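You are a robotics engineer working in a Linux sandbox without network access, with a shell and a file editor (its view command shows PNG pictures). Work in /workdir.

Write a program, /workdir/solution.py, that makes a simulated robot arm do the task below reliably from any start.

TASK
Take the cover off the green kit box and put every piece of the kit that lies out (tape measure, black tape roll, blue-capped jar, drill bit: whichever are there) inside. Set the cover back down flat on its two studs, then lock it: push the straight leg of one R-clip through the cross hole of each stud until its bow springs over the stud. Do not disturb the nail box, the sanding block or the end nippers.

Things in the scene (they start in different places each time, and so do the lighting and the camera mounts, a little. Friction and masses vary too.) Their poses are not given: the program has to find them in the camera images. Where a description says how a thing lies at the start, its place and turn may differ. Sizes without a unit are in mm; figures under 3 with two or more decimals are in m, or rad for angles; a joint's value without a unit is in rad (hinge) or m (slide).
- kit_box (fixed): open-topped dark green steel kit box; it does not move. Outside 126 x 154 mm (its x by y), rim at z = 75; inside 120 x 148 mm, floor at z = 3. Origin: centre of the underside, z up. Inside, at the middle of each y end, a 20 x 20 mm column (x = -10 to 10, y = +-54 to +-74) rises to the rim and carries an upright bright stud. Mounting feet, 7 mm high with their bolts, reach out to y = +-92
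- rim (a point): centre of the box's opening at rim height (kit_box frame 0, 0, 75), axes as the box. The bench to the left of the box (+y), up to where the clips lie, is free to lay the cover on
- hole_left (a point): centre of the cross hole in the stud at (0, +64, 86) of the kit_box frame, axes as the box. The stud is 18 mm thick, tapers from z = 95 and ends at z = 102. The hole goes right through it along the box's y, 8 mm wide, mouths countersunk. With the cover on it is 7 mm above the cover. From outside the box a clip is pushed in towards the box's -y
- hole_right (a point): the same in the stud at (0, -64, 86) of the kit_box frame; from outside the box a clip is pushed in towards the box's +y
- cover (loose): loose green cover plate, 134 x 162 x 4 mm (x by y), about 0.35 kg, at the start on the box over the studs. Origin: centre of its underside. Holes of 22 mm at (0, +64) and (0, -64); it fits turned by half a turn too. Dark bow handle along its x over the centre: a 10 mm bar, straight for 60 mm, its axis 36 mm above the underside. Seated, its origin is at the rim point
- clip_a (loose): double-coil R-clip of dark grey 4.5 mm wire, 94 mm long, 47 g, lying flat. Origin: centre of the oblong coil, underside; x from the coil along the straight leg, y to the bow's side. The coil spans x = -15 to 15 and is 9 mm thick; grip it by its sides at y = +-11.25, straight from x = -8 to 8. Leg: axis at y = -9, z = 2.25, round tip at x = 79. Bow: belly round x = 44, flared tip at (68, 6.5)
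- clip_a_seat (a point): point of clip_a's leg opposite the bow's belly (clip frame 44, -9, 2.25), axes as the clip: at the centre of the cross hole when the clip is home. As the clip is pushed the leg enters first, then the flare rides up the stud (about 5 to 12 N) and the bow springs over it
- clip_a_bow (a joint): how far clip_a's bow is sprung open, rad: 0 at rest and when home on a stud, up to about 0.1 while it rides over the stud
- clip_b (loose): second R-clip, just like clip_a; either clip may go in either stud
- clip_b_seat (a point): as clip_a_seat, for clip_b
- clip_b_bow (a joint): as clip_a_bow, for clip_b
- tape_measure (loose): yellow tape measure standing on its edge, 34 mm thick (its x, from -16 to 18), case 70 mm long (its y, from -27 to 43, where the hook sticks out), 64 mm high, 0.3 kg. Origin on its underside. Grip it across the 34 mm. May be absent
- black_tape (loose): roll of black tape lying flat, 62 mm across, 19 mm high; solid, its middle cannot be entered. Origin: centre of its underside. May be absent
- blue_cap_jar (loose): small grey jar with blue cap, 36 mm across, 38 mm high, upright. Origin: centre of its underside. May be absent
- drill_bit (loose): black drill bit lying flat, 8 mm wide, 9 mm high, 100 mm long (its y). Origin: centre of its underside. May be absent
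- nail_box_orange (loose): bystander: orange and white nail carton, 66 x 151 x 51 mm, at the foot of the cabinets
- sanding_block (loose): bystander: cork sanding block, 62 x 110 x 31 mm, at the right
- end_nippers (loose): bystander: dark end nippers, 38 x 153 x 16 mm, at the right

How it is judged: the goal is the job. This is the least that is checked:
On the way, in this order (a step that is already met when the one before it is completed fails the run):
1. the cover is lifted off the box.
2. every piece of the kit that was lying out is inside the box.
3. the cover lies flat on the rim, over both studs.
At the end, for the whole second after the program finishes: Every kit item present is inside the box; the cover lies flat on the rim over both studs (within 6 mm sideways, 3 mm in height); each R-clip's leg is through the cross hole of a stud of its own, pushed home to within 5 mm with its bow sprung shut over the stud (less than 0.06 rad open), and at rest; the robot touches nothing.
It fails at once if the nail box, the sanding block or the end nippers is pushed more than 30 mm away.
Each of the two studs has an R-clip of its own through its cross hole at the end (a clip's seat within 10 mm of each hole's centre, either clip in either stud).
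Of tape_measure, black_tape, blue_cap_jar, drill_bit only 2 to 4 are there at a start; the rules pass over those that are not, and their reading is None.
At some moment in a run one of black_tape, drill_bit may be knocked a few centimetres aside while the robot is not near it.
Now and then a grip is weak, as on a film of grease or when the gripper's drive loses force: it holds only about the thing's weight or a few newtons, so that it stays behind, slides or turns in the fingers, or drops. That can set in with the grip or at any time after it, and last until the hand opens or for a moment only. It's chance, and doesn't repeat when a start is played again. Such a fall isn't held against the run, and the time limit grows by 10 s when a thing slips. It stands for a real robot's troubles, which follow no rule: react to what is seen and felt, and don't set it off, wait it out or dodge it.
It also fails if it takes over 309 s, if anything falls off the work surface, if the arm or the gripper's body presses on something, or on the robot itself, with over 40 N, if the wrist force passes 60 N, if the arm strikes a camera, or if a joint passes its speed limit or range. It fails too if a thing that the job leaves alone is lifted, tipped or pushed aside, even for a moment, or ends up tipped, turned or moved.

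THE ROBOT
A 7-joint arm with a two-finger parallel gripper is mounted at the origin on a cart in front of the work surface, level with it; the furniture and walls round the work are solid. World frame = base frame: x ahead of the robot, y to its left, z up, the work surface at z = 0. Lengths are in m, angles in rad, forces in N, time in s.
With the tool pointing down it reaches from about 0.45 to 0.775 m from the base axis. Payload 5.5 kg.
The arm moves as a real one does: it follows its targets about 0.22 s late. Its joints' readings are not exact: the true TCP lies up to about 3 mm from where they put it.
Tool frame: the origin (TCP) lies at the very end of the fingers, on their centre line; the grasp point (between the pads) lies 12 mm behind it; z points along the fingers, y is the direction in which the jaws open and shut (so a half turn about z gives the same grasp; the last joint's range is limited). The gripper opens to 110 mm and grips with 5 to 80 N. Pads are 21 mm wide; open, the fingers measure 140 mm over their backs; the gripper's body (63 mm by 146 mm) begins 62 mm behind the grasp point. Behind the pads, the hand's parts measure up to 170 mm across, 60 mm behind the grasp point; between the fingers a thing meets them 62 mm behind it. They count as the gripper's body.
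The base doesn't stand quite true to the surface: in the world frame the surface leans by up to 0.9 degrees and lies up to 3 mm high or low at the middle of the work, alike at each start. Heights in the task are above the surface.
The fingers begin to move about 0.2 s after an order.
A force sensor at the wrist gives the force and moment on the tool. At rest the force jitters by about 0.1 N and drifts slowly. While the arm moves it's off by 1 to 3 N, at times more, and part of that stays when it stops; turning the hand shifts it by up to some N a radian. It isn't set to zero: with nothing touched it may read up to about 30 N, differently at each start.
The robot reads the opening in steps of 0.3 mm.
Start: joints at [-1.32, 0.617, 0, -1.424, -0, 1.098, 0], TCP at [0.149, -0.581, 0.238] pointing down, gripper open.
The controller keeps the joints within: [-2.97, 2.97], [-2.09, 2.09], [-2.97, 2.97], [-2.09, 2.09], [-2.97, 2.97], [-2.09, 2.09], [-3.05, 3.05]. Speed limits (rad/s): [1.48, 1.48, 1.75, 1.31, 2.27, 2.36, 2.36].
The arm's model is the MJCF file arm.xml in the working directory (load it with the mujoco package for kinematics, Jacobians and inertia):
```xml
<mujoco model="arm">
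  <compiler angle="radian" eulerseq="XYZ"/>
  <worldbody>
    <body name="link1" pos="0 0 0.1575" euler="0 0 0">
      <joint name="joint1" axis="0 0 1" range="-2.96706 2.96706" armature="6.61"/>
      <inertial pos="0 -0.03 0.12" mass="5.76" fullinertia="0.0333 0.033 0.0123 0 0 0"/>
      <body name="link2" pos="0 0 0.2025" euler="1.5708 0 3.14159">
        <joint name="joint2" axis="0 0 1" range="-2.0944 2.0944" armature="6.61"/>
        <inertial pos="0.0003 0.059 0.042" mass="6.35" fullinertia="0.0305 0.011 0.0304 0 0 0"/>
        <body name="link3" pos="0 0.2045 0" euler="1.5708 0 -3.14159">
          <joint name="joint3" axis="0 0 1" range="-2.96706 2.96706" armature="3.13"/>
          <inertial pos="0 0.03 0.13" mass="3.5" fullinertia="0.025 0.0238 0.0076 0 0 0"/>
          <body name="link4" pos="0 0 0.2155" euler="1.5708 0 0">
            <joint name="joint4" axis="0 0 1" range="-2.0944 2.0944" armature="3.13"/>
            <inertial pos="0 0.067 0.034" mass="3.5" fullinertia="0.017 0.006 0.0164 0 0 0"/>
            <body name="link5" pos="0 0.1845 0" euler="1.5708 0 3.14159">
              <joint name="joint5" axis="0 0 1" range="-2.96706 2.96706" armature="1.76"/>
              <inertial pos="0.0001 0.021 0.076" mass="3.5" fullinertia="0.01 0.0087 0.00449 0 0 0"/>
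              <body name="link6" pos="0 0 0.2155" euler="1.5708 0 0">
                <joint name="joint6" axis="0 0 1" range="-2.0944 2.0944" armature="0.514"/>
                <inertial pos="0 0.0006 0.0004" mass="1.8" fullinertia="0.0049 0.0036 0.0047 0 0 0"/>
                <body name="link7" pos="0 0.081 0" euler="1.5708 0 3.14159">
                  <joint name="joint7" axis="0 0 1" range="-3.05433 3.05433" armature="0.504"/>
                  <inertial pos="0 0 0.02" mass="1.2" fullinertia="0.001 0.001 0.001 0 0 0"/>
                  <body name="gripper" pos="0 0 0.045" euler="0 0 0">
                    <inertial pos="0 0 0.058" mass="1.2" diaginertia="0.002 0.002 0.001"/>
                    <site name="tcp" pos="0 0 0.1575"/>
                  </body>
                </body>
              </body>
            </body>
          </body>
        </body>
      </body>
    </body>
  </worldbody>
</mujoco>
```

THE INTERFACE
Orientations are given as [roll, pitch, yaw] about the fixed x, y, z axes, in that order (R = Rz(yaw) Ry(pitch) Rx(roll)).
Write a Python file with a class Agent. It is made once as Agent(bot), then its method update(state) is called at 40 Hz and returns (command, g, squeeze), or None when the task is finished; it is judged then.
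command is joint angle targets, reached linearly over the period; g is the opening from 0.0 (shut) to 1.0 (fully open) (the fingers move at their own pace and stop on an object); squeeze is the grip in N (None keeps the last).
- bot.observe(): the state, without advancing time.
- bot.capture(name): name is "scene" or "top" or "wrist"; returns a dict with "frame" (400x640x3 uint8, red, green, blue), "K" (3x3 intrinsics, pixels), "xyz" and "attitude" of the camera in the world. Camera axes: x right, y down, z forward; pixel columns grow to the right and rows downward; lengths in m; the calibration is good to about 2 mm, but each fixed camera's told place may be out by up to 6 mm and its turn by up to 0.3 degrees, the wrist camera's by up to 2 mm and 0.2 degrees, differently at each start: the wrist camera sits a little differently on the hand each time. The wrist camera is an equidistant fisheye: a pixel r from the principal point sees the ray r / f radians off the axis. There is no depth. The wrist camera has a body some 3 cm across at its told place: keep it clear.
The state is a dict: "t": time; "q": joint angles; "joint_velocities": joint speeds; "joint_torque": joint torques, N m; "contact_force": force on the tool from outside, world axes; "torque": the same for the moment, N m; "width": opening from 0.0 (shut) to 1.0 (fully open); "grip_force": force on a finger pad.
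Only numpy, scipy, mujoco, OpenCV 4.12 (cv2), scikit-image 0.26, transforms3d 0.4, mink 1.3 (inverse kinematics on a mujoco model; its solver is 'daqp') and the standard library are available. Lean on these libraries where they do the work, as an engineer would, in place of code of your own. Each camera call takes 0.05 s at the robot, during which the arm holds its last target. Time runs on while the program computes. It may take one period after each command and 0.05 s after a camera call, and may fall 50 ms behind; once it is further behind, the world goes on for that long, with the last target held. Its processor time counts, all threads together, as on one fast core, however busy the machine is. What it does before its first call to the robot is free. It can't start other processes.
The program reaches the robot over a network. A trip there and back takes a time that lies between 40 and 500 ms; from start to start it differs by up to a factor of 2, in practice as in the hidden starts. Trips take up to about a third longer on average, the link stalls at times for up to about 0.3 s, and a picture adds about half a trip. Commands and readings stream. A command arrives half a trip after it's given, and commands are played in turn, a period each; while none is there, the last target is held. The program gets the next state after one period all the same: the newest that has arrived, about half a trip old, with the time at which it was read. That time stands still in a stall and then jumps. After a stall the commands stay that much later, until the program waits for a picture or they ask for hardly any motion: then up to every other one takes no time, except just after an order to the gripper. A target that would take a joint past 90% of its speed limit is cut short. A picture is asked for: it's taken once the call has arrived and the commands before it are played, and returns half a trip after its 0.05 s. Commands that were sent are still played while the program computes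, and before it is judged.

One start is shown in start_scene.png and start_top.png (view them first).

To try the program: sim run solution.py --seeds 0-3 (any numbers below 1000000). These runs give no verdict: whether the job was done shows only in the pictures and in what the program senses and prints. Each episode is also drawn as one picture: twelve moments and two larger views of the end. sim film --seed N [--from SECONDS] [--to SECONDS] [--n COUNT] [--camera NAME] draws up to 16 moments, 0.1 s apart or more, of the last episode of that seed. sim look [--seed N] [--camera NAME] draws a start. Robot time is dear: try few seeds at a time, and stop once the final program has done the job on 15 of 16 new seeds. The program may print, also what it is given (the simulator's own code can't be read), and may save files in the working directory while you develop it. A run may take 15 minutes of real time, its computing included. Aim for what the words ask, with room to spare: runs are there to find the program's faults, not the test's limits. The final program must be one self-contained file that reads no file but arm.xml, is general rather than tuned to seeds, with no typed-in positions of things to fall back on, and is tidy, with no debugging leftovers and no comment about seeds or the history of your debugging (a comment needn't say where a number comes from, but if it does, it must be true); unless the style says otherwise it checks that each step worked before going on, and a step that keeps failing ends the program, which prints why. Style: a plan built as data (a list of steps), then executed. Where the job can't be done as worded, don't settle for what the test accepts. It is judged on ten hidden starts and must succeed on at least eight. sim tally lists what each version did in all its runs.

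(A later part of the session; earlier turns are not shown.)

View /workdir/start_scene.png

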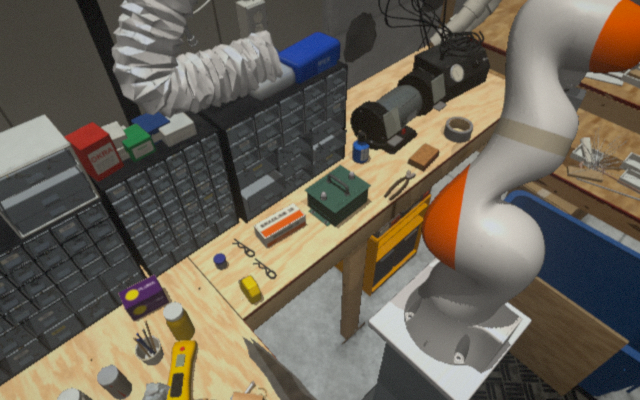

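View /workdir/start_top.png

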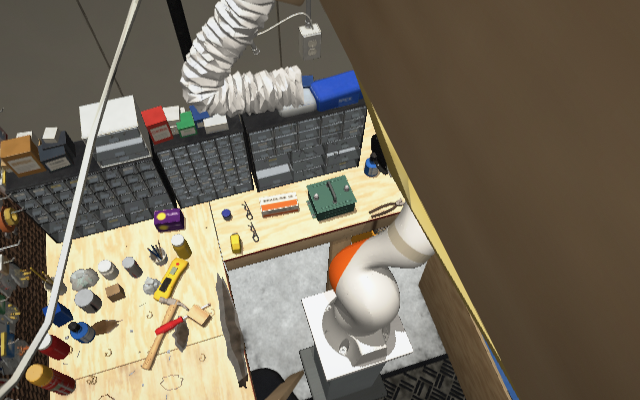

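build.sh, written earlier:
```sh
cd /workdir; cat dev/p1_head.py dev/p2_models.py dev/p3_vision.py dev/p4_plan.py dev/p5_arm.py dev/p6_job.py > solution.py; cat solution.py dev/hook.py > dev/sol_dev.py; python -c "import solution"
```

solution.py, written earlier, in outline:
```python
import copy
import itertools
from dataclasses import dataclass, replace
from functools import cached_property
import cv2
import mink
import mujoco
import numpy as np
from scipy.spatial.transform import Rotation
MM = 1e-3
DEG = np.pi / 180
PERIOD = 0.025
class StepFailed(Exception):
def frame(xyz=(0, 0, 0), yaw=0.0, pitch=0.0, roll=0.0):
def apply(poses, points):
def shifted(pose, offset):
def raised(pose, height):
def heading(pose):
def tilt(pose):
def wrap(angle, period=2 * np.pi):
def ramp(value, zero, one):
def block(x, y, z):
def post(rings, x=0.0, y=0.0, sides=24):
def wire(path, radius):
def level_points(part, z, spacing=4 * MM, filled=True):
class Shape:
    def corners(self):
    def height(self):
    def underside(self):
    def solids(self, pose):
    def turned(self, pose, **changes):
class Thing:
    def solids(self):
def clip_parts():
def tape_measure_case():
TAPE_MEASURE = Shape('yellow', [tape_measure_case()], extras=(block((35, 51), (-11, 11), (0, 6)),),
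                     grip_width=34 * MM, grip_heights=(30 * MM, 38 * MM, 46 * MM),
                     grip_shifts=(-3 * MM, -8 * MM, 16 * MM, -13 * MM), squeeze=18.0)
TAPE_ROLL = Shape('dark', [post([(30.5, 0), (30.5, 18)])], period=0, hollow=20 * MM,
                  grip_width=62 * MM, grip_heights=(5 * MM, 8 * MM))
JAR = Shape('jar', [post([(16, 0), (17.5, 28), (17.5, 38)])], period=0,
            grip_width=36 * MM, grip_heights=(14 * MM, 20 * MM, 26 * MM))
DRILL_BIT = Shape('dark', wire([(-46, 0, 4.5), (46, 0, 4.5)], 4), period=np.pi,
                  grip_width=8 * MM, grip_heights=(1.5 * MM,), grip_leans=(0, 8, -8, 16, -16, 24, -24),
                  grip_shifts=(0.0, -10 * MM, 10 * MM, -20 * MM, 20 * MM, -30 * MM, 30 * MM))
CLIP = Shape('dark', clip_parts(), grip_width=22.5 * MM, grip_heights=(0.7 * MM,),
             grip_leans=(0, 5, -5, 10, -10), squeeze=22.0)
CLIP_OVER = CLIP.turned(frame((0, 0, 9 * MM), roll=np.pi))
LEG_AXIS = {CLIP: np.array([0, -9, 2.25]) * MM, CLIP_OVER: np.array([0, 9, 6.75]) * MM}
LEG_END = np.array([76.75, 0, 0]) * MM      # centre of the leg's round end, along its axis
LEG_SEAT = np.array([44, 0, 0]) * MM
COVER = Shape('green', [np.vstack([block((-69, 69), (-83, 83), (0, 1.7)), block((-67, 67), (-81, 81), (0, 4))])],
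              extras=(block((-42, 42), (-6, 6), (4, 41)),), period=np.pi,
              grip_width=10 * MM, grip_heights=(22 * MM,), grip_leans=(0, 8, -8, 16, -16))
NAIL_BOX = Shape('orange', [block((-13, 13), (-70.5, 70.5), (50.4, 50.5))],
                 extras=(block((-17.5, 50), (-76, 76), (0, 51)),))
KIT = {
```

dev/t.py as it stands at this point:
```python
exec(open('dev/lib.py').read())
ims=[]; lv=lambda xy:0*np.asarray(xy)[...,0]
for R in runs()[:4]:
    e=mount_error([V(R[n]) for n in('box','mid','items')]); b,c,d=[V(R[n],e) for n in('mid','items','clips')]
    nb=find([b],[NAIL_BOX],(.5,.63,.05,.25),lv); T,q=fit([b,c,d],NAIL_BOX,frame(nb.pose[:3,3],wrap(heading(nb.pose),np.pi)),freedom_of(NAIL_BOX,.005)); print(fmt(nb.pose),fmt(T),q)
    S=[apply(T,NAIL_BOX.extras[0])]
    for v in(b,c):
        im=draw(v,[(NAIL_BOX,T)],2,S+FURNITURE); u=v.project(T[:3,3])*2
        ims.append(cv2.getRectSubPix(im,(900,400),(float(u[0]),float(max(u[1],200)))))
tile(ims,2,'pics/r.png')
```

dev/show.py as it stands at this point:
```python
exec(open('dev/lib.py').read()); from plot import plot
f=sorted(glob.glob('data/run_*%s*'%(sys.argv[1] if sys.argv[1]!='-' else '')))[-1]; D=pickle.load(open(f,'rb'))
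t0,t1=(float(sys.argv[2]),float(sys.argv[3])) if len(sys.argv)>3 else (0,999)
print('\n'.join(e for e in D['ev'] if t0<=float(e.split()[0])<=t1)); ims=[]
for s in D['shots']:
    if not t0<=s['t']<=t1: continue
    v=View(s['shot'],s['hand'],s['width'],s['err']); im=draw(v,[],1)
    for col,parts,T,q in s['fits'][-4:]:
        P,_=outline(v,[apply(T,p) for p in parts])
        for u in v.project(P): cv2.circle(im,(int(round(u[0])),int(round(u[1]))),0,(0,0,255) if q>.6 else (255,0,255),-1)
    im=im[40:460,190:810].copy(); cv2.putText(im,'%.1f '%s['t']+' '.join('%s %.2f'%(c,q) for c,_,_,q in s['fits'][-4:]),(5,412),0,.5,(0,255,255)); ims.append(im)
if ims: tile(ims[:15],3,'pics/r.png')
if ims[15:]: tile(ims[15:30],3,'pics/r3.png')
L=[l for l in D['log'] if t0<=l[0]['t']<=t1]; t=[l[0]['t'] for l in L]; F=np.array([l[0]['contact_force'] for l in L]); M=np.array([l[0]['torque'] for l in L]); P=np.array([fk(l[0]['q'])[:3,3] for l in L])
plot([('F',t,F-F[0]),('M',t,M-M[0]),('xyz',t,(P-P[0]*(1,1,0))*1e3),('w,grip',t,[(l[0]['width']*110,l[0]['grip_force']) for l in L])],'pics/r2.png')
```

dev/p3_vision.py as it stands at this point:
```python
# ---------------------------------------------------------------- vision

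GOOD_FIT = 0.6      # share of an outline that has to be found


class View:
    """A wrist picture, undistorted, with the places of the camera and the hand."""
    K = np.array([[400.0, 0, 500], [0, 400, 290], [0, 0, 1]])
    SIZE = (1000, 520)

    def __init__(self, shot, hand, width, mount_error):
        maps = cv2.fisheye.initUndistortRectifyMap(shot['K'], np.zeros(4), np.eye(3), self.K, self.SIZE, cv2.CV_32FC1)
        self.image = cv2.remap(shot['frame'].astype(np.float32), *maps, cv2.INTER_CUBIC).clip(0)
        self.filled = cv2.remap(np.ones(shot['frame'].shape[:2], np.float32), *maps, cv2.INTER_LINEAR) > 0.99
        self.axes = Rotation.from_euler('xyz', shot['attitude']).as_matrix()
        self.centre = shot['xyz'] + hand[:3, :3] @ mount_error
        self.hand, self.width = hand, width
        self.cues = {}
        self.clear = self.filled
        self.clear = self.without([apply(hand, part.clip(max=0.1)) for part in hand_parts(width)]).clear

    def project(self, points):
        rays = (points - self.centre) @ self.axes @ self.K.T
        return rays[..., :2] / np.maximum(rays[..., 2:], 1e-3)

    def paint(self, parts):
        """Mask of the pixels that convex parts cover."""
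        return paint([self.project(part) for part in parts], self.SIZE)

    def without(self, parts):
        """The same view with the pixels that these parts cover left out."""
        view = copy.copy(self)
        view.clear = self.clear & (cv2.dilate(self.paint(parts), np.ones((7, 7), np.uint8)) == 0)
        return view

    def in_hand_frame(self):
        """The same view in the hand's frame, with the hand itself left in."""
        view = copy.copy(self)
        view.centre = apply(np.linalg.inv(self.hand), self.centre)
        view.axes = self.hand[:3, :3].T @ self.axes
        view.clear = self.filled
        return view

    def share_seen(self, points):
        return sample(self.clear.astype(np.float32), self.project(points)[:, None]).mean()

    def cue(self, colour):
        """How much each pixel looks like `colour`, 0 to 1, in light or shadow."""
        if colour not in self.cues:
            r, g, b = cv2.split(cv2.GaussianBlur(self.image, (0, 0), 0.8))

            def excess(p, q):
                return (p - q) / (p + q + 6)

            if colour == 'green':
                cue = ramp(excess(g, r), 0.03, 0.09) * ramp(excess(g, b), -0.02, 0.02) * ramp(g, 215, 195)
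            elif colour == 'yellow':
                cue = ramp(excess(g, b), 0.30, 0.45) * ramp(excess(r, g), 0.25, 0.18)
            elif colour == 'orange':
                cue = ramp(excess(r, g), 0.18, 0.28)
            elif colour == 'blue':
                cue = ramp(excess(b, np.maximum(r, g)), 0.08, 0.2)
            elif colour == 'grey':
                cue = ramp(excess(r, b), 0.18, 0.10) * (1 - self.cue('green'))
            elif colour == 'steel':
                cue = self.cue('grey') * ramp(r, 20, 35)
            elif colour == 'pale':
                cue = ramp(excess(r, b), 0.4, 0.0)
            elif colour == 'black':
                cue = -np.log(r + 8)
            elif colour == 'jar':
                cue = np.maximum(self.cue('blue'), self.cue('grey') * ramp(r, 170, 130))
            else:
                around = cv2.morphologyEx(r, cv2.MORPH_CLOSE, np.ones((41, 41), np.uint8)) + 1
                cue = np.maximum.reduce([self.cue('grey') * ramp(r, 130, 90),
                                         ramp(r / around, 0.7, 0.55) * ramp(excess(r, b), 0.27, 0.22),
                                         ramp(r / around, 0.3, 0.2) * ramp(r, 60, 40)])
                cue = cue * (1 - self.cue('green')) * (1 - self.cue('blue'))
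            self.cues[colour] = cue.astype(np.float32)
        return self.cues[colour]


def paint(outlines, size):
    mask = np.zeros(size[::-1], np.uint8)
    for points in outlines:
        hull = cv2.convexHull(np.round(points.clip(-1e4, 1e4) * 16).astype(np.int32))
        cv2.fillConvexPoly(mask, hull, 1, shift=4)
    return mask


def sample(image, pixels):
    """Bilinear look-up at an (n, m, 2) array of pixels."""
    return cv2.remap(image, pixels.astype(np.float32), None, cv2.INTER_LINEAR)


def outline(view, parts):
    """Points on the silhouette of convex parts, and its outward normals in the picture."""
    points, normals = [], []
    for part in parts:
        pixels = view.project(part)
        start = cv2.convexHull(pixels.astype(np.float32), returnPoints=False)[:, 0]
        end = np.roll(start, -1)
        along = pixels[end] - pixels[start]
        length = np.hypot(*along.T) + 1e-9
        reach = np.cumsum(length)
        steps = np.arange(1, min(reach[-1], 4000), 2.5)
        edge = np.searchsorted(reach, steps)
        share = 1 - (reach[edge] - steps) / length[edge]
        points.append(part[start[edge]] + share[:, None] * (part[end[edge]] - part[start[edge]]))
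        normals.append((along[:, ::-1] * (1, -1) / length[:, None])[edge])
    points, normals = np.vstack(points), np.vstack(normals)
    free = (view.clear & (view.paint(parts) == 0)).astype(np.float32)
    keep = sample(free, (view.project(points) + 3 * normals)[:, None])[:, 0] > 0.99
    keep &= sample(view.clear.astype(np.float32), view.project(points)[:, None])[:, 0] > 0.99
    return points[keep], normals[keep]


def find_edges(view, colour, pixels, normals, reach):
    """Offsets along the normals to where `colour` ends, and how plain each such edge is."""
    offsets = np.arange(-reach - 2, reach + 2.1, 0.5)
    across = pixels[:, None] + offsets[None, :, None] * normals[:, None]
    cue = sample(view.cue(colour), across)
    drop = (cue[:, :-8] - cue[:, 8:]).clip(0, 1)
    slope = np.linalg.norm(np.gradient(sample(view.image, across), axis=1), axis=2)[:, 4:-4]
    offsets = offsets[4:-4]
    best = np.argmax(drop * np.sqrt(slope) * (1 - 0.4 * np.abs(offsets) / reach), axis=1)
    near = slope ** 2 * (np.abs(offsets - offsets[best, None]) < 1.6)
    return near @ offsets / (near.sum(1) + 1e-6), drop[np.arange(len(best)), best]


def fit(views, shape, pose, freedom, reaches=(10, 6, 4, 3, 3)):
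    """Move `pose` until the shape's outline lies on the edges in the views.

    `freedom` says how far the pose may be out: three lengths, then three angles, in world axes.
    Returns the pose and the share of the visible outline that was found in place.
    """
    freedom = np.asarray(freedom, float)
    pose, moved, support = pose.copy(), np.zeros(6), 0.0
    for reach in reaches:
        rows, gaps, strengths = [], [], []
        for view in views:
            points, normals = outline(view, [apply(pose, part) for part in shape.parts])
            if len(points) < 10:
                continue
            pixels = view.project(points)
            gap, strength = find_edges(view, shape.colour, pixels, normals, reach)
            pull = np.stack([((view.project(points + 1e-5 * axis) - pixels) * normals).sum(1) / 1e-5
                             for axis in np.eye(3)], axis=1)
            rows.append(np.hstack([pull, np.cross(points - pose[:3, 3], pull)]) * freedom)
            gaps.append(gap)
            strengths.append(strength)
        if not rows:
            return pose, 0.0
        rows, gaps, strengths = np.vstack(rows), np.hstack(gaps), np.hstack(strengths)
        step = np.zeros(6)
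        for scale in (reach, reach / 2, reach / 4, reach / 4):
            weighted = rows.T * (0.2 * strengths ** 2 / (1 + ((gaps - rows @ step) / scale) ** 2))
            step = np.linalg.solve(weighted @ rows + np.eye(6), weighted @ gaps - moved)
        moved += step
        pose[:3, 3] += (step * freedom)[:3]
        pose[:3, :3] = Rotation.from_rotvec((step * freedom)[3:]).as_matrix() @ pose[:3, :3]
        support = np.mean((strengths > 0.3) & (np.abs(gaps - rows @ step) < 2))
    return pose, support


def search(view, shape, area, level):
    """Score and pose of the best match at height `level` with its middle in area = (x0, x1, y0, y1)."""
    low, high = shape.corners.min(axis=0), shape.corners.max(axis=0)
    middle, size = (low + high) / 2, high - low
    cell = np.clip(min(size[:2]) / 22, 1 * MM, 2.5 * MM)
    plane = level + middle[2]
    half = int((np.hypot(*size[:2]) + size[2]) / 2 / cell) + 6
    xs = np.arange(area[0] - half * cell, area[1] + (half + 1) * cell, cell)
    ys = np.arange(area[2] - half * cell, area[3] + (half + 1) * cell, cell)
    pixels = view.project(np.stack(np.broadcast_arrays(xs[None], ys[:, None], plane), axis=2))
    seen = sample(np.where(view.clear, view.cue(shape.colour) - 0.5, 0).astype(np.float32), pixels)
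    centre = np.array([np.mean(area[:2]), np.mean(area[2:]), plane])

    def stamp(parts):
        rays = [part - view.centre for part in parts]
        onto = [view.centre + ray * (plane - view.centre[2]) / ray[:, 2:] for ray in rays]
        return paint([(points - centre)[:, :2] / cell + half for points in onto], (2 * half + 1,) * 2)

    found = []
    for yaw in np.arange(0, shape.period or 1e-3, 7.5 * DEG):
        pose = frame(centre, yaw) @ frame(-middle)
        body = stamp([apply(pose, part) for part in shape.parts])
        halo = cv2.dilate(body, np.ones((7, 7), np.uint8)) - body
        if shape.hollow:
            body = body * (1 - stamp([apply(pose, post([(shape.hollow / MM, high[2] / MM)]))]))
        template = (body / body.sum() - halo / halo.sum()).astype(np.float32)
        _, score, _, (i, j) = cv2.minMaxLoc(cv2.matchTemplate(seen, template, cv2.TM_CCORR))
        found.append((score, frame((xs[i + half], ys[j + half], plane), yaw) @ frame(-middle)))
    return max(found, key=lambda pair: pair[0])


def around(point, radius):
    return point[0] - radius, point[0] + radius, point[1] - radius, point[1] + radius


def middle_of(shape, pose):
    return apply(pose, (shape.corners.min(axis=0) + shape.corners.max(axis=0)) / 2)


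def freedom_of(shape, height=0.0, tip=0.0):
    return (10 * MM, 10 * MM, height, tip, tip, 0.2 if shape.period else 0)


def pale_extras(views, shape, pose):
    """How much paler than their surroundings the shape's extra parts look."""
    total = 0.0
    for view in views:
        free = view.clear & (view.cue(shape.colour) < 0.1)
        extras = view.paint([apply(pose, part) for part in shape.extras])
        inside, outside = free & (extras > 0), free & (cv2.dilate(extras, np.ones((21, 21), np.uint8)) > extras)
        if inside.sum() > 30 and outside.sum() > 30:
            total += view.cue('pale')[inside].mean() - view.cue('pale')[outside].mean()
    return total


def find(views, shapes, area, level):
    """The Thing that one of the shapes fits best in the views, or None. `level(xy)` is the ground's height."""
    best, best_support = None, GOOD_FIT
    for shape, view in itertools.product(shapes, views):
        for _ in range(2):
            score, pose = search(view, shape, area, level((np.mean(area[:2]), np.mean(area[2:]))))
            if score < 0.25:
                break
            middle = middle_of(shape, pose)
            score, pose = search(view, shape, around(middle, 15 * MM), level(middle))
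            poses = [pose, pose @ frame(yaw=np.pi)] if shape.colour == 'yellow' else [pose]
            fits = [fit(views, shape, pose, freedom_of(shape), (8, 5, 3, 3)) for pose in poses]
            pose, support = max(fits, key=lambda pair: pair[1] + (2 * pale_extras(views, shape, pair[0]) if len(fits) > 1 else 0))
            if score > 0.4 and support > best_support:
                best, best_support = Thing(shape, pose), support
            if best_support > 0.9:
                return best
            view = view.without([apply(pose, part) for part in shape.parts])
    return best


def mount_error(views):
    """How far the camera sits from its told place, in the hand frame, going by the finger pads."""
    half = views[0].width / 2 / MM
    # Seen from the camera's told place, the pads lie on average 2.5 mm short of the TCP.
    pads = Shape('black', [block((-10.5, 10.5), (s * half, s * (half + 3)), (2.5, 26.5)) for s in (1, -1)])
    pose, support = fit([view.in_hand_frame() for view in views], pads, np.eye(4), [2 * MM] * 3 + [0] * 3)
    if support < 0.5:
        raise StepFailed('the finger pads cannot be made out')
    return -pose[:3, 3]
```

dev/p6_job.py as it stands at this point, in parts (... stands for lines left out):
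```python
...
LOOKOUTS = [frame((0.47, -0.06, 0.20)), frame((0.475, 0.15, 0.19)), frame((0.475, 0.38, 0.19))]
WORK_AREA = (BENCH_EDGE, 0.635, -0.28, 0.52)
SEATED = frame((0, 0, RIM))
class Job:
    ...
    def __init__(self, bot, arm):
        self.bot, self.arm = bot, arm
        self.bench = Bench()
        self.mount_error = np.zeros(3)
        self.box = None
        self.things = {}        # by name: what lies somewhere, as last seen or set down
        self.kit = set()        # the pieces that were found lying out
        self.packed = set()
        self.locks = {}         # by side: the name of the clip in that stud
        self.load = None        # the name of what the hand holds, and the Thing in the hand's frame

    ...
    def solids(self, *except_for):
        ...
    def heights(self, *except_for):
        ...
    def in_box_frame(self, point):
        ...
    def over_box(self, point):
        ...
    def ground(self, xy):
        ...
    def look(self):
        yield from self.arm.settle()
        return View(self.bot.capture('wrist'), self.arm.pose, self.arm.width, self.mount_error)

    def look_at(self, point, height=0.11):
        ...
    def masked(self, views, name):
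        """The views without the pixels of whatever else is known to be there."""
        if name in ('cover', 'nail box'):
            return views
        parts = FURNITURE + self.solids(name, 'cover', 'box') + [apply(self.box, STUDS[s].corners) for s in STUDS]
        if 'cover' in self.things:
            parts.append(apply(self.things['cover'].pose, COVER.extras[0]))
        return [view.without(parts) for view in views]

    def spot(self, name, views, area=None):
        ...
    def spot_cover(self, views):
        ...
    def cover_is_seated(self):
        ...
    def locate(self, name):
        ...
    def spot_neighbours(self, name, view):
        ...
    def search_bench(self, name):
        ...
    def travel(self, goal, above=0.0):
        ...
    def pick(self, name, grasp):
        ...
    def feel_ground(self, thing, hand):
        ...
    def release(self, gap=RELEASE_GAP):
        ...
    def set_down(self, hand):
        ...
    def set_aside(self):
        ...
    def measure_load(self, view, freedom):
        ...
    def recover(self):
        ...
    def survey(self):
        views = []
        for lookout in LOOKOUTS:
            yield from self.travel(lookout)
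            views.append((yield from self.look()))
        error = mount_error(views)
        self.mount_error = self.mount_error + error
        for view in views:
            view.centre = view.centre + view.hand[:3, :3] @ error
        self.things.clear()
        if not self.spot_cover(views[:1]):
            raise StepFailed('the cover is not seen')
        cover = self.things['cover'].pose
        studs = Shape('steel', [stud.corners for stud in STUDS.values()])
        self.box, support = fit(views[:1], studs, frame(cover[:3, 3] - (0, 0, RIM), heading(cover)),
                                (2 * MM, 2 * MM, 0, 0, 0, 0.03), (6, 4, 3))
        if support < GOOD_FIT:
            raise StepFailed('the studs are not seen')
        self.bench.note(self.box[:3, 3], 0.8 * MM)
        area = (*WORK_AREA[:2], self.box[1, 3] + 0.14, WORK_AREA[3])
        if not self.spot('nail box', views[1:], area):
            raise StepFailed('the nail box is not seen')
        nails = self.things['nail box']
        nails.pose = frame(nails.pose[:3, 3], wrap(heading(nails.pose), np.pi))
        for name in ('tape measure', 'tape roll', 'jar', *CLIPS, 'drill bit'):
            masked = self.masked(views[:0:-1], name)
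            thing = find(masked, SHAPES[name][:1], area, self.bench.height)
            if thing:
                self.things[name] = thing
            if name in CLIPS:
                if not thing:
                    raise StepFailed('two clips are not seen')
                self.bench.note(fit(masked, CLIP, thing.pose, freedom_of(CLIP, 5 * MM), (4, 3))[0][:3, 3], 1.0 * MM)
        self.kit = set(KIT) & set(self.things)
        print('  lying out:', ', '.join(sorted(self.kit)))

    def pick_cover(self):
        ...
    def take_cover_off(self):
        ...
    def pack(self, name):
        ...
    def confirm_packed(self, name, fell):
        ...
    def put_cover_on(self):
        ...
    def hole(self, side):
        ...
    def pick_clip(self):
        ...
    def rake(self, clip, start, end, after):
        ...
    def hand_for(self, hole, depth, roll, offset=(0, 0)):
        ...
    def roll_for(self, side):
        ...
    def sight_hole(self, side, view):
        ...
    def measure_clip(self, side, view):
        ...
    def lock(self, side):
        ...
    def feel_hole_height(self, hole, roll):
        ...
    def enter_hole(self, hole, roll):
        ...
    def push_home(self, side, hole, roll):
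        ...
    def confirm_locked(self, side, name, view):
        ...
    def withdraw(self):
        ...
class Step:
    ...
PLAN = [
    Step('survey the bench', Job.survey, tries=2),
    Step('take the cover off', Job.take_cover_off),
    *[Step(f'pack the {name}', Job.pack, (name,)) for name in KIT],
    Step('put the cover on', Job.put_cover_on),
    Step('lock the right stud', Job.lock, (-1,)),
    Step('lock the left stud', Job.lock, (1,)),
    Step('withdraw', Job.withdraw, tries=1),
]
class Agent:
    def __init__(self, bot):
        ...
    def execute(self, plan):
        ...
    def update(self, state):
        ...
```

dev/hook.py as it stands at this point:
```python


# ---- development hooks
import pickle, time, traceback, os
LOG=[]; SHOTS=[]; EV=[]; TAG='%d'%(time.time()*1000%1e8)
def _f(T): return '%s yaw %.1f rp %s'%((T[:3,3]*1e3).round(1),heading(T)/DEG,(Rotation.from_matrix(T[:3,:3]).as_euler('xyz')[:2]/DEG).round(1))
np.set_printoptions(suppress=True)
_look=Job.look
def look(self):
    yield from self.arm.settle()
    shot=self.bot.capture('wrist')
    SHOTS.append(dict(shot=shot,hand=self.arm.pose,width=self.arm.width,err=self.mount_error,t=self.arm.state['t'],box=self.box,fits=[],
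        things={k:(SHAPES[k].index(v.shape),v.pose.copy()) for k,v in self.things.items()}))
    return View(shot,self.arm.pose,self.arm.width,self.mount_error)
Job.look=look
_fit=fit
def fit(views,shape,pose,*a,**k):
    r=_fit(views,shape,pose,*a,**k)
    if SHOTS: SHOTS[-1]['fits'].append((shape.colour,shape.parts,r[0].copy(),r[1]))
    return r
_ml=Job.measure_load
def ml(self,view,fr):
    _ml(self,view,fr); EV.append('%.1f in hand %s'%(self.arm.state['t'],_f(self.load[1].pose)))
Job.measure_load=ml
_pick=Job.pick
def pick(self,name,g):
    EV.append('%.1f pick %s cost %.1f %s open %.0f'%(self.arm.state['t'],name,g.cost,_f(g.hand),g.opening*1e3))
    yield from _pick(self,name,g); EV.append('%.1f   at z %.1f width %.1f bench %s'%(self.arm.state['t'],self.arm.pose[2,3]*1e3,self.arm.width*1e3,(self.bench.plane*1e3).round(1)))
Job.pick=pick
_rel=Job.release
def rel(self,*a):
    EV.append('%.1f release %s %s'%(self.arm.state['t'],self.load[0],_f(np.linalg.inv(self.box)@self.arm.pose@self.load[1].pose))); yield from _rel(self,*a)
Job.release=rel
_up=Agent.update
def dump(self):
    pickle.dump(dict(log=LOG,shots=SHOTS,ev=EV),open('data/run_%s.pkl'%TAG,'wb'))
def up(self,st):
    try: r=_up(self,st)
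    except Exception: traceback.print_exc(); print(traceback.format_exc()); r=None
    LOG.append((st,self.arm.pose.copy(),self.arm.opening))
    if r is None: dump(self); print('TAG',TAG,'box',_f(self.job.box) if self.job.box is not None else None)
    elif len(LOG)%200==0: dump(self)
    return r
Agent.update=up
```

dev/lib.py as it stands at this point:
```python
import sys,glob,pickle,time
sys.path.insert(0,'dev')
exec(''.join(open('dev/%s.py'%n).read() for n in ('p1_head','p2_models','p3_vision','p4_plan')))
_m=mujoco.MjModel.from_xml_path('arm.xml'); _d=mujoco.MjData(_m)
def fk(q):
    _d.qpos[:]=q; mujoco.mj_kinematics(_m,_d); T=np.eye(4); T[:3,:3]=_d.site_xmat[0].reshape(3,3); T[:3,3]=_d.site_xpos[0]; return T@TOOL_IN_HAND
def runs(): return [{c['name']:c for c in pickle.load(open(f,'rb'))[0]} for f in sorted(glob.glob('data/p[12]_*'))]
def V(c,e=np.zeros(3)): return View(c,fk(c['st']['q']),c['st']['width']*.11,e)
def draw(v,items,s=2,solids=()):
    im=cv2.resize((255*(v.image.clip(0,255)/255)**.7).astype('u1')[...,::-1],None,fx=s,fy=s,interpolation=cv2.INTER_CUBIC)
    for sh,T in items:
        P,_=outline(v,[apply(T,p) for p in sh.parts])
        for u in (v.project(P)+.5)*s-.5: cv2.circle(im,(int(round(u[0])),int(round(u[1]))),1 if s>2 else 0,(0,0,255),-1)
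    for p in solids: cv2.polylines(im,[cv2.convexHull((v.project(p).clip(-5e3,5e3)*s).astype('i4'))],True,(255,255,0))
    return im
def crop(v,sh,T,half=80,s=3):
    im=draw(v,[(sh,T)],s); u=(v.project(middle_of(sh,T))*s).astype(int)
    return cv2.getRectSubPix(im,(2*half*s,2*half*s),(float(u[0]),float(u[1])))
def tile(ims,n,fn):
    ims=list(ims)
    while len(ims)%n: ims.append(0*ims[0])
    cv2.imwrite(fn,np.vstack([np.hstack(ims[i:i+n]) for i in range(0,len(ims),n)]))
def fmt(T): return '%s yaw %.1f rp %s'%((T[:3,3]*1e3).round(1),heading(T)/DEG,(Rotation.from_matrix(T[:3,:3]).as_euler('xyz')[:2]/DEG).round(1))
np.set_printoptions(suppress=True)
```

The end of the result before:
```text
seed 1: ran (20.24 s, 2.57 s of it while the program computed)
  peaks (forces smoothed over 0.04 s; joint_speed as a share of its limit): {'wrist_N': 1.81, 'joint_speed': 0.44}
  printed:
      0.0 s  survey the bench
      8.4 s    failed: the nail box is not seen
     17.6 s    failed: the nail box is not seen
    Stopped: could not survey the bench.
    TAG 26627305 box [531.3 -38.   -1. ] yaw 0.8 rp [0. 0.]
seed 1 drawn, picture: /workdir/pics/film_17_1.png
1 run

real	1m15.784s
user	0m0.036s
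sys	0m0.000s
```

```bash
cd /workdir; cat > dev/t.py <<'E'
exec(open('dev/lib.py').read())
D=pickle.load(open(sorted(glob.glob('data/run_*'))[-1],'rb'))
for c,p,T,q in D['shots'][2]['fits']: print(c,fmt(T),q)
vs=[View(s['shot'],s['hand'],s['width'],s['err']) for s in D['shots'][:3]]
for v in vs[1:]:
    s,T=search(v,NAIL_BOX,(.38,.635,.1,.52),0); print(s,fmt(T))
cv2.imwrite('pics/r.png',np.vstack([draw(v,[(NAIL_BOX,T)],1) for v in vs[1:]]))
E
python dev/t.py
```

View /workdir/pics/r.png

```text
black [-0.2  1.1  0.6] yaw 0.0 rp [0. 0.] 0.9085714285714286
green [ 530.  -102.    20.6] yaw 91.1 rp [ 1.1 -0.7] 0.4461538461538462
green [531.  -37.5  73.9] yaw 1.0 rp [-0.1  0.5] 0.9872122762148338
steel [531.3 -37.8  -1.1] yaw 0.8 rp [0. 0.] 0.9770114942528736
orange [585.8 168.3  -0.4] yaw 2.0 rp [0. 0.] 0.5774647887323944
orange [585.8 168.3  -0.4] yaw 2.0 rp [0. 0.] 0.5751173708920188
orange [585.9 168.3  -0.4] yaw 2.0 rp [0. 0.] 0.5657276995305164
orange [615.2 536.5   0.6] yaw 171.5 rp [0. 0.] 0.28193832599118945
0.8250279426574707 [584.5 169.7   0. ] yaw 0.0 rp [0. 0.]
0.8198492527008057 [586.8 169.7   0. ] yaw 0.0 rp [0. 0.]
```

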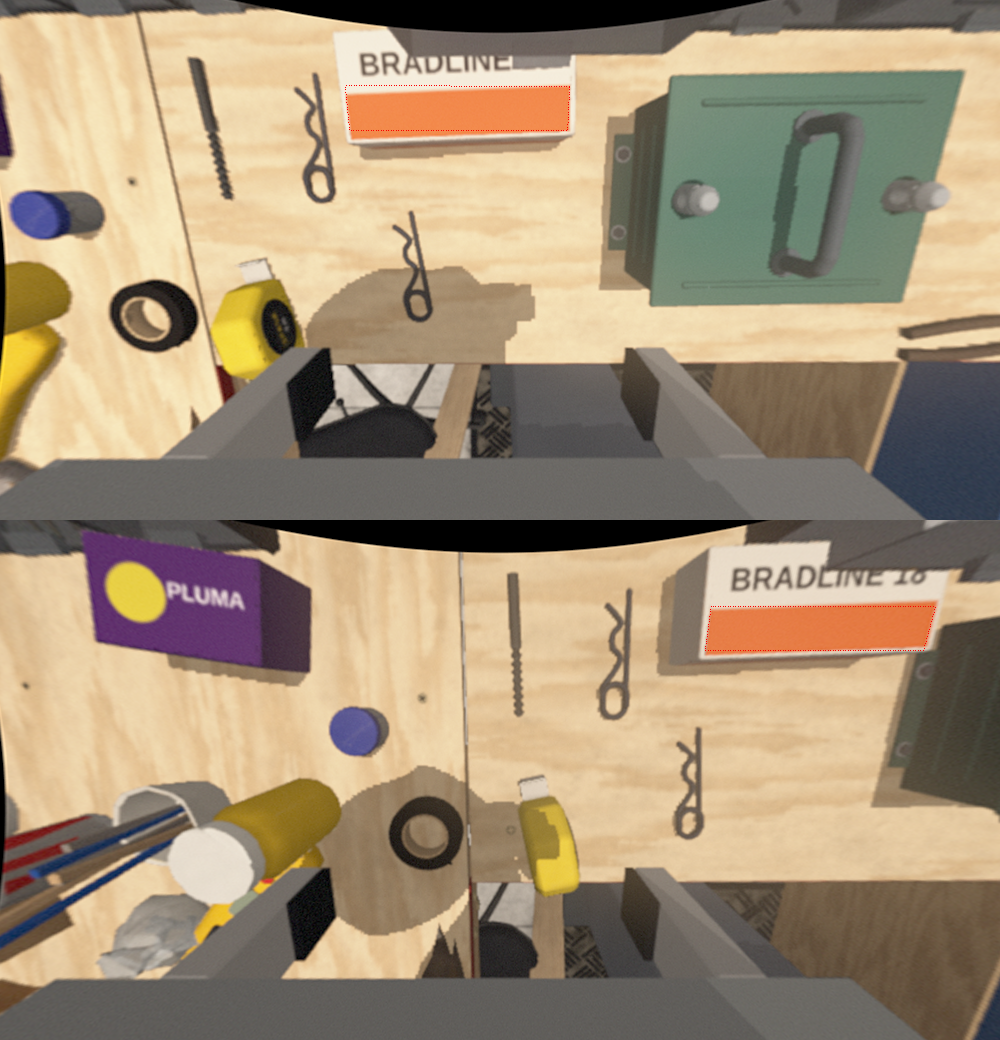

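```bash
cd /workdir; python - <<'E'
s=open('dev/p3_vision.py').read()
s=s.replace("def __init__(self, shot, hand, width, mount_error):","def __init__(self, shot, hand, width):")
s=s.replace("self.centre = shot['xyz'] + hand[:3, :3] @ mount_error","self.centre = np.array(shot['xyz'])")
s=s.replace('''    def project(self''','''    def corrected(self, mount):
        """The same view with the camera moved by `mount`, a pose in the hand's frame."""
        view, change = copy.copy(self), self.hand @ mount @ np.linalg.inv(self.hand)
        view.centre, view.axes = apply(change, self.centre), change[:3, :3] @ self.axes
        return view

    def project(self''')
s=s.replace("def mount_error(views)","def mount_shift(views)").replace("    return -pose[:3, 3]\n","""    return frame(-pose[:3, 3])


def mount_turn(views, thing):
    \"\"\"The turn about the hand's axis that makes two views, side by side in y, agree on a thing's place.\"\"\"
    first, second = (fit([view], thing.shape, thing.pose, freedom_of(thing.shape))[0] for view in views)
    turn = (first - second)[0, 3] / (views[1].hand - views[0].hand)[1, 3]
    return frame(yaw=np.clip(turn, -1.5 * DEG, 1.5 * DEG))
""")
open('dev/p3_vision.py','w').write(s)
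s=open('dev/p6_job.py').read()
s=s.replace("        self.mount_error = np.zeros(3)\n","        self.mount = np.eye(4)  # correction to the wrist camera's told pose\n")
s=s.replace("self.arm.width, self.mount_error)","self.arm.width).corrected(self.mount)")
a=s.index("        views = []\n        for lookout"); b=s.index("        if not self.spot_cover(views[:1])")
s=s[:a]+'''        self.things, self.mount, views = {}, np.eye(4), []
        for lookout in LOOKOUTS:
            yield from self.travel(lookout)
            views.append((yield from self.look()))
        shift = mount_shift(views)
        nails = find([views[1].corrected(shift)], [NAIL_BOX], (0.45, 0.635, 0, 0.35), self.bench.height)
        if not nails:
            raise StepFailed('the nail box is not seen')
        self.mount = mount_turn([view.corrected(shift) for view in views[1:]], nails) @ shift
        views = [view.corrected(self.mount) for view in views]
        nails.pose = frame(nails.pose[:3, 3], wrap(heading(nails.pose), np.pi))
        nails.pose = fit(views[1:], NAIL_BOX, nails.pose, freedom_of(NAIL_BOX, 3 * MM))[0]
        self.things['nail box'] = nails
'''+s[b:]
a=s.index("        if not self.spot('nail box'"); b=s.index("        for name in ('tape measure', 'tape roll'")
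s=s[:a]+s[b:]
s=s.replace("if name in ('cover', 'nail box'):\n            return views\n        parts","XX").replace("        XX","        parts")
open('dev/p6_job.py','w').write(s)
s=open('dev/hook.py').read()
s=s.replace("err=self.mount_error","err=self.mount").replace("self.arm.width,self.mount_error)","self.arm.width).corrected(self.mount)")
s=s.replace("print('TAG',TAG,","print('TAG',TAG,'mount',_f(self.job.mount),")
open('dev/hook.py','w').write(s)
s=open('dev/show.py').read().replace("s['width'],s['err'])","s['width']).corrected(s['err'])"); open('dev/show.py','w').write(s)
s=open('dev/lib.py').read().replace("def V(c,e=np.zeros(3)): return View(c,fk(c['st']['q']),c['st']['width']*.11,e)","def V(c,e=np.eye(4)): return View(c,fk(c['st']['q']),c['st']['width']*.11).corrected(e)"); open('dev/lib.py','w').write(s)
E
sh dev/build.sh
cat > dev/dry.py <<'E'
# survey + planning on saved pictures, no robot
import sys,glob,pickle,time; sys.path.insert(0,'.')
from solution import *
import solution as S
np.set_printoptions(suppress=True)
def fmt(T): return '%s yaw %.1f rp %s'%((T[:3,3]*1e3).round(1),heading(T)/DEG,(Rotation.from_matrix(T[:3,:3]).as_euler('xyz')[:2]/DEG).round(1))
def job_from(shots):
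    arm=Arm(); J=Job(None,arm); it=iter(shots)
    def look():
        c,h,w=next(it); return View(c,h,w).corrected(J.mount); yield
    J.look=look; J.travel=lambda *a:iter(())
    list(J.survey()); return J
if __name__=='__main__':
  for f in sorted(glob.glob('data/p[12]_*')):
    R={c['name']:c for c in pickle.load(open(f,'rb'))[0]}; A=Arm(); t=time.process_time()
    J=job_from([(R[n],A.pose_at(R[n]['st']['q']),.11) for n in('box','mid','items')]); print('--- box',fmt(J.box),'mount',fmt(J.mount),J.bench.plane.round(4),round(time.process_time()-t,1))
    cov=J.things.pop('cover'); cost,P,h=rest_on_bench(COVER,frame((0,0,-.022)),J.box,J.bench.height,J.heights()); print('park',round(cost,2),fmt(P)); J.things['cover']=Thing(COVER,P)
    for n in list(KIT)+list(CLIPS):
        if n not in J.things: continue
        if n=='clip a': J.things['cover']=cov
        t=time.process_time(); h=J.heights(n); o=J.things[n]; G=choose_grasps(o,h)
        if n in KIT:
            best=(np.inf,)
            for g in G[:16]:
                if g.cost+1.5>best[0]: break
                c,P,hd=rest_in_box(o.shape,np.linalg.inv(g.hand)@o.pose,J.box,h)
                if c+g.cost<best[0]: best=(c+g.cost,g,P,hd)
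            if len(best)==1: print(n,'NONE',len(G)); continue
            c,g,P,hd=best; fall=(hd@np.linalg.inv(g.hand)@o.pose)[2,3]-P[2,3]; o.pose=P
            print('  ',n,round(g.cost,2),fmt(g.hand),'->',round(c-g.cost,2),fmt(np.linalg.inv(J.box)@P),'fall %.1f'%(fall*1e3),round(time.process_time()-t,2))
        elif G and G[0].cost<3: print('  ',n,round(G[0].cost,2),fmt(G[0].hand),G[0].opening)
        else: r=choose_rake(o,h); print('  ',n,'rake',r and [fmt(x) for x in r],time.process_time()-t)
E
OMP_NUM_THREADS=1 python dev/dry.py
```

```text
  lying out: drill bit, jar, tape measure, tape roll
--- box [497.6 -90.7  -0.3] yaw -13.6 rp [0. 0.] mount [ 0.6  0.8 -0.6] yaw -0.6 rp [0. 0.] [-0.0004 -0.0053 -0.0003] 3.3
park 0.23 [469.  114.3  -0.2] yaw 0.0 rp [0. 0.]
   tape measure 0.31 [540.1 457.9  30.2] yaw -18.4 rp [0. 0.] -> 1.4 [-21.   34.    3.1] yaw 0.0 rp [0. 0.] fall -0.0 0.15
   tape roll 0.1 [530.6 330.8   5.1] yaw -15.0 rp [0. 0.] -> 1.32 [  6.  -18.    3.1] yaw 105.0 rp [0. 0.] fall 0.0 0.19
   drill bit 0.04 [416.1 425.5   1.4] yaw 5.6 rp [0. 0.] -> 2.45 [ 27.  -16.   21.1] yaw 90.0 rp [0. 0.] fall 5.5 0.39
   jar 0.0 [417.9 341.   14.1] yaw 0.0 rp [0. 0.] -> 1.59 [ -3.  -28.   21.1] yaw 90.0 rp [0. 0.] fall 1.0 0.27
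   clip a rake ['[581.3 280.4   8.9] yaw 25.1 rp [ -0. -16.]', '[549.7 265.5   8.9] yaw 25.1 rp [ -0. -16.]', '[528.2 252.1   0. ] yaw 25.1 rp [0. 0.]'] 0.4196020979999995
   clip b 0.03 [421.8 249.3   0. ] yaw -4.3 rp [0. 0.] 0.0395
  lying out: drill bit, jar, tape measure, tape roll
--- box [532.  -38.9  -1. ] yaw 0.2 rp [0. 0.] mount [ 0.3 -1.1 -0.5] yaw -0.7 rp [0. 0.] [-0.0005 -0.0067  0.0012] 3.2
park 3.04 [415.  101.1  -0. ] yaw -30.0 rp [0. 0.]
   tape measure 0.08 [427.6 333.4  30.1] yaw 11.6 rp [0. 0.] -> 1.35 [-21.  -34.    3.1] yaw -0.0 rp [0. 0.] fall -0.0 0.15
   tape roll 0.21 [434.6 433.6   5.4] yaw 30.0 rp [0. 0.] -> 1.36 [-6.  18.   3.1] yaw -120.0 rp [0. 0.] fall 0.0 0.18
   drill bit 1.65 [570.1 357.9   3.6] yaw 2.8 rp [  0. -16.] -> 2.14 [ 0.  22.  21.1] yaw -0.0 rp [0. 0.] fall 6.3 0.62
   jar 0.1 [521.7 475.2  14.5] yaw -15.0 rp [0. 0.] -> 3.55 [-30.   30.   29.1] yaw 15.0 rp [0. 0.] fall -0.0 1.56
   clip a 0.05 [439.6 211.6   0.5] yaw 7.3 rp [0. 0.] 0.0395
   clip b 0.01 [540.4 282.1   0.9] yaw 1.7 rp [0. 0.] 0.0395
  lying out: drill bit, tape measure, tape roll
--- box [494.3 -85.7  -0.1] yaw -12.2 rp [0. 0.] mount [-0.3  0.9 -1.4] yaw -0.6 rp [0. 0.] [ 0.     -0.0052  0.0006] 4.6
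park 1.08 [445.  109.3   0.3] yaw 10.0 rp [0. 0.]
   tape measure 2.58 [572.3 297.3  31.5] yaw 10.2 rp [ 0. -8.] -> 0.74 [-15.   32.    3.1] yaw 0.0 rp [0. 0.] fall 0.0 0.49
   tape roll 0.0 [403.4 413.5   5. ] yaw 0.0 rp [0. 0.] -> 1.97 [  0.  -20.    3.1] yaw 90.0 rp [0. 0.] fall 0.0 0.26
   drill bit 0.0 [489.5 305.3   1.7] yaw -0.6 rp [0. 0.] -> 3.14 [  0.  -24.   21.1] yaw 0.0 rp [0. 0.] fall 14.4 1.44
   clip a 0.05 [408.  216.4   0.7] yaw 7.5 rp [0. 0.] 0.0395
   clip b 0.07 [512.1 228.1   1.2] yaw 10.0 rp [0. 0.] 0.0395
  lying out: tape measure, tape roll
--- box [506.5 -68.7  -0.3] yaw -14.1 rp [0. 0.] mount [-1.8  0.7  1. ] yaw -0.5 rp [0. 0.] [-0.0002 -0.0058  0.    ] 4.1
park 0.93 [463.  126.3  -0. ] yaw 10.0 rp [0. 0.]
   tape measure 0.1 [546.1 346.9  30. ] yaw -7.9 rp [0. 0.] -> 1.4 [-21.   34.    3.1] yaw 0.0 rp [0. 0.] fall -0.0 0.15
   tape roll 0.31 [478.7 440.9   5.1] yaw -45.0 rp [0. 0.] -> 1.32 [ -3.  -18.    3.1] yaw 135.0 rp [0. 0.] fall 0.0 0.18
   clip a 0.05 [539.9 283.5   0.7] yaw 7.5 rp [0. 0.] 0.0395
   clip b 0.08 [435.6 231.4   0.2] yaw 10.8 rp [0. 0.] 0.0395
  lying out: drill bit, jar
--- box [483.2 -57.6  -0.1] yaw -18.9 rp [0. 0.] mount [-0.8  0.3  1.6] yaw -0.7 rp [0. 0.] [-0.0003 -0.0057 -0.0003] 3.9
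park 1.27 [451.  137.4   0. ] yaw 0.0 rp [0. 0.]
   drill bit 0.08 [539.8 370.9   0.9] yaw 12.2 rp [0. 0.] -> 1.52 [-30.   16.    3.1] yaw 90.0 rp [0. 0.] fall 5.4 0.38
   jar 0.1 [515.7 466.7  14.1] yaw -15.0 rp [0. 0.] -> 0.97 [ 15.  -16.    3.1] yaw 105.0 rp [0. 0.] fall 1.0 0.34
   clip a 0.1 [520.9 313.5   0.7] yaw 14.5 rp [0. 0.] 0.0395
   clip b 0.01 [440.8 239.8   0.2] yaw 1.0 rp [0. 0.] 0.0395
  lying out: drill bit, tape measure, tape roll
--- box [528.1 -61.   -0.9] yaw -15.4 rp [0. 0.] mount [-0.4 -0.3 -0.4] yaw -0.7 rp [0. 0.] [-0.0006 -0.0069  0.0006] 3.5
park 0.44 [451.  134.   -0.2] yaw 10.0 rp [0. 0.]
   tape measure 0.05 [532.8 348.3  30.1] yaw -7.0 rp [0. 0.] -> 1.4 [-21.   34.    3.1] yaw -0.0 rp [0. 0.] fall -0.0 0.15
   tape roll 0.1 [410.8 455.5   5.4] yaw 15.0 rp [0. 0.] -> 1.31 [  6.  -18.    3.1] yaw 75.0 rp [0. 0.] fall 0.0 0.19
   drill bit 0.12 [452.2 338.3   1.4] yaw -16.8 rp [0. 0.] -> 2.99 [ 21.  -20.   21.1] yaw -90.0 rp [0. 0.] fall 1.0 1.23
   clip a 0.05 [413.1 257.1   0.6] yaw 7.2 rp [0. 0.] 0.0395
   clip b 0.03 [525.5 278.3   0.9] yaw 4.1 rp [0. 0.] 0.0395
```

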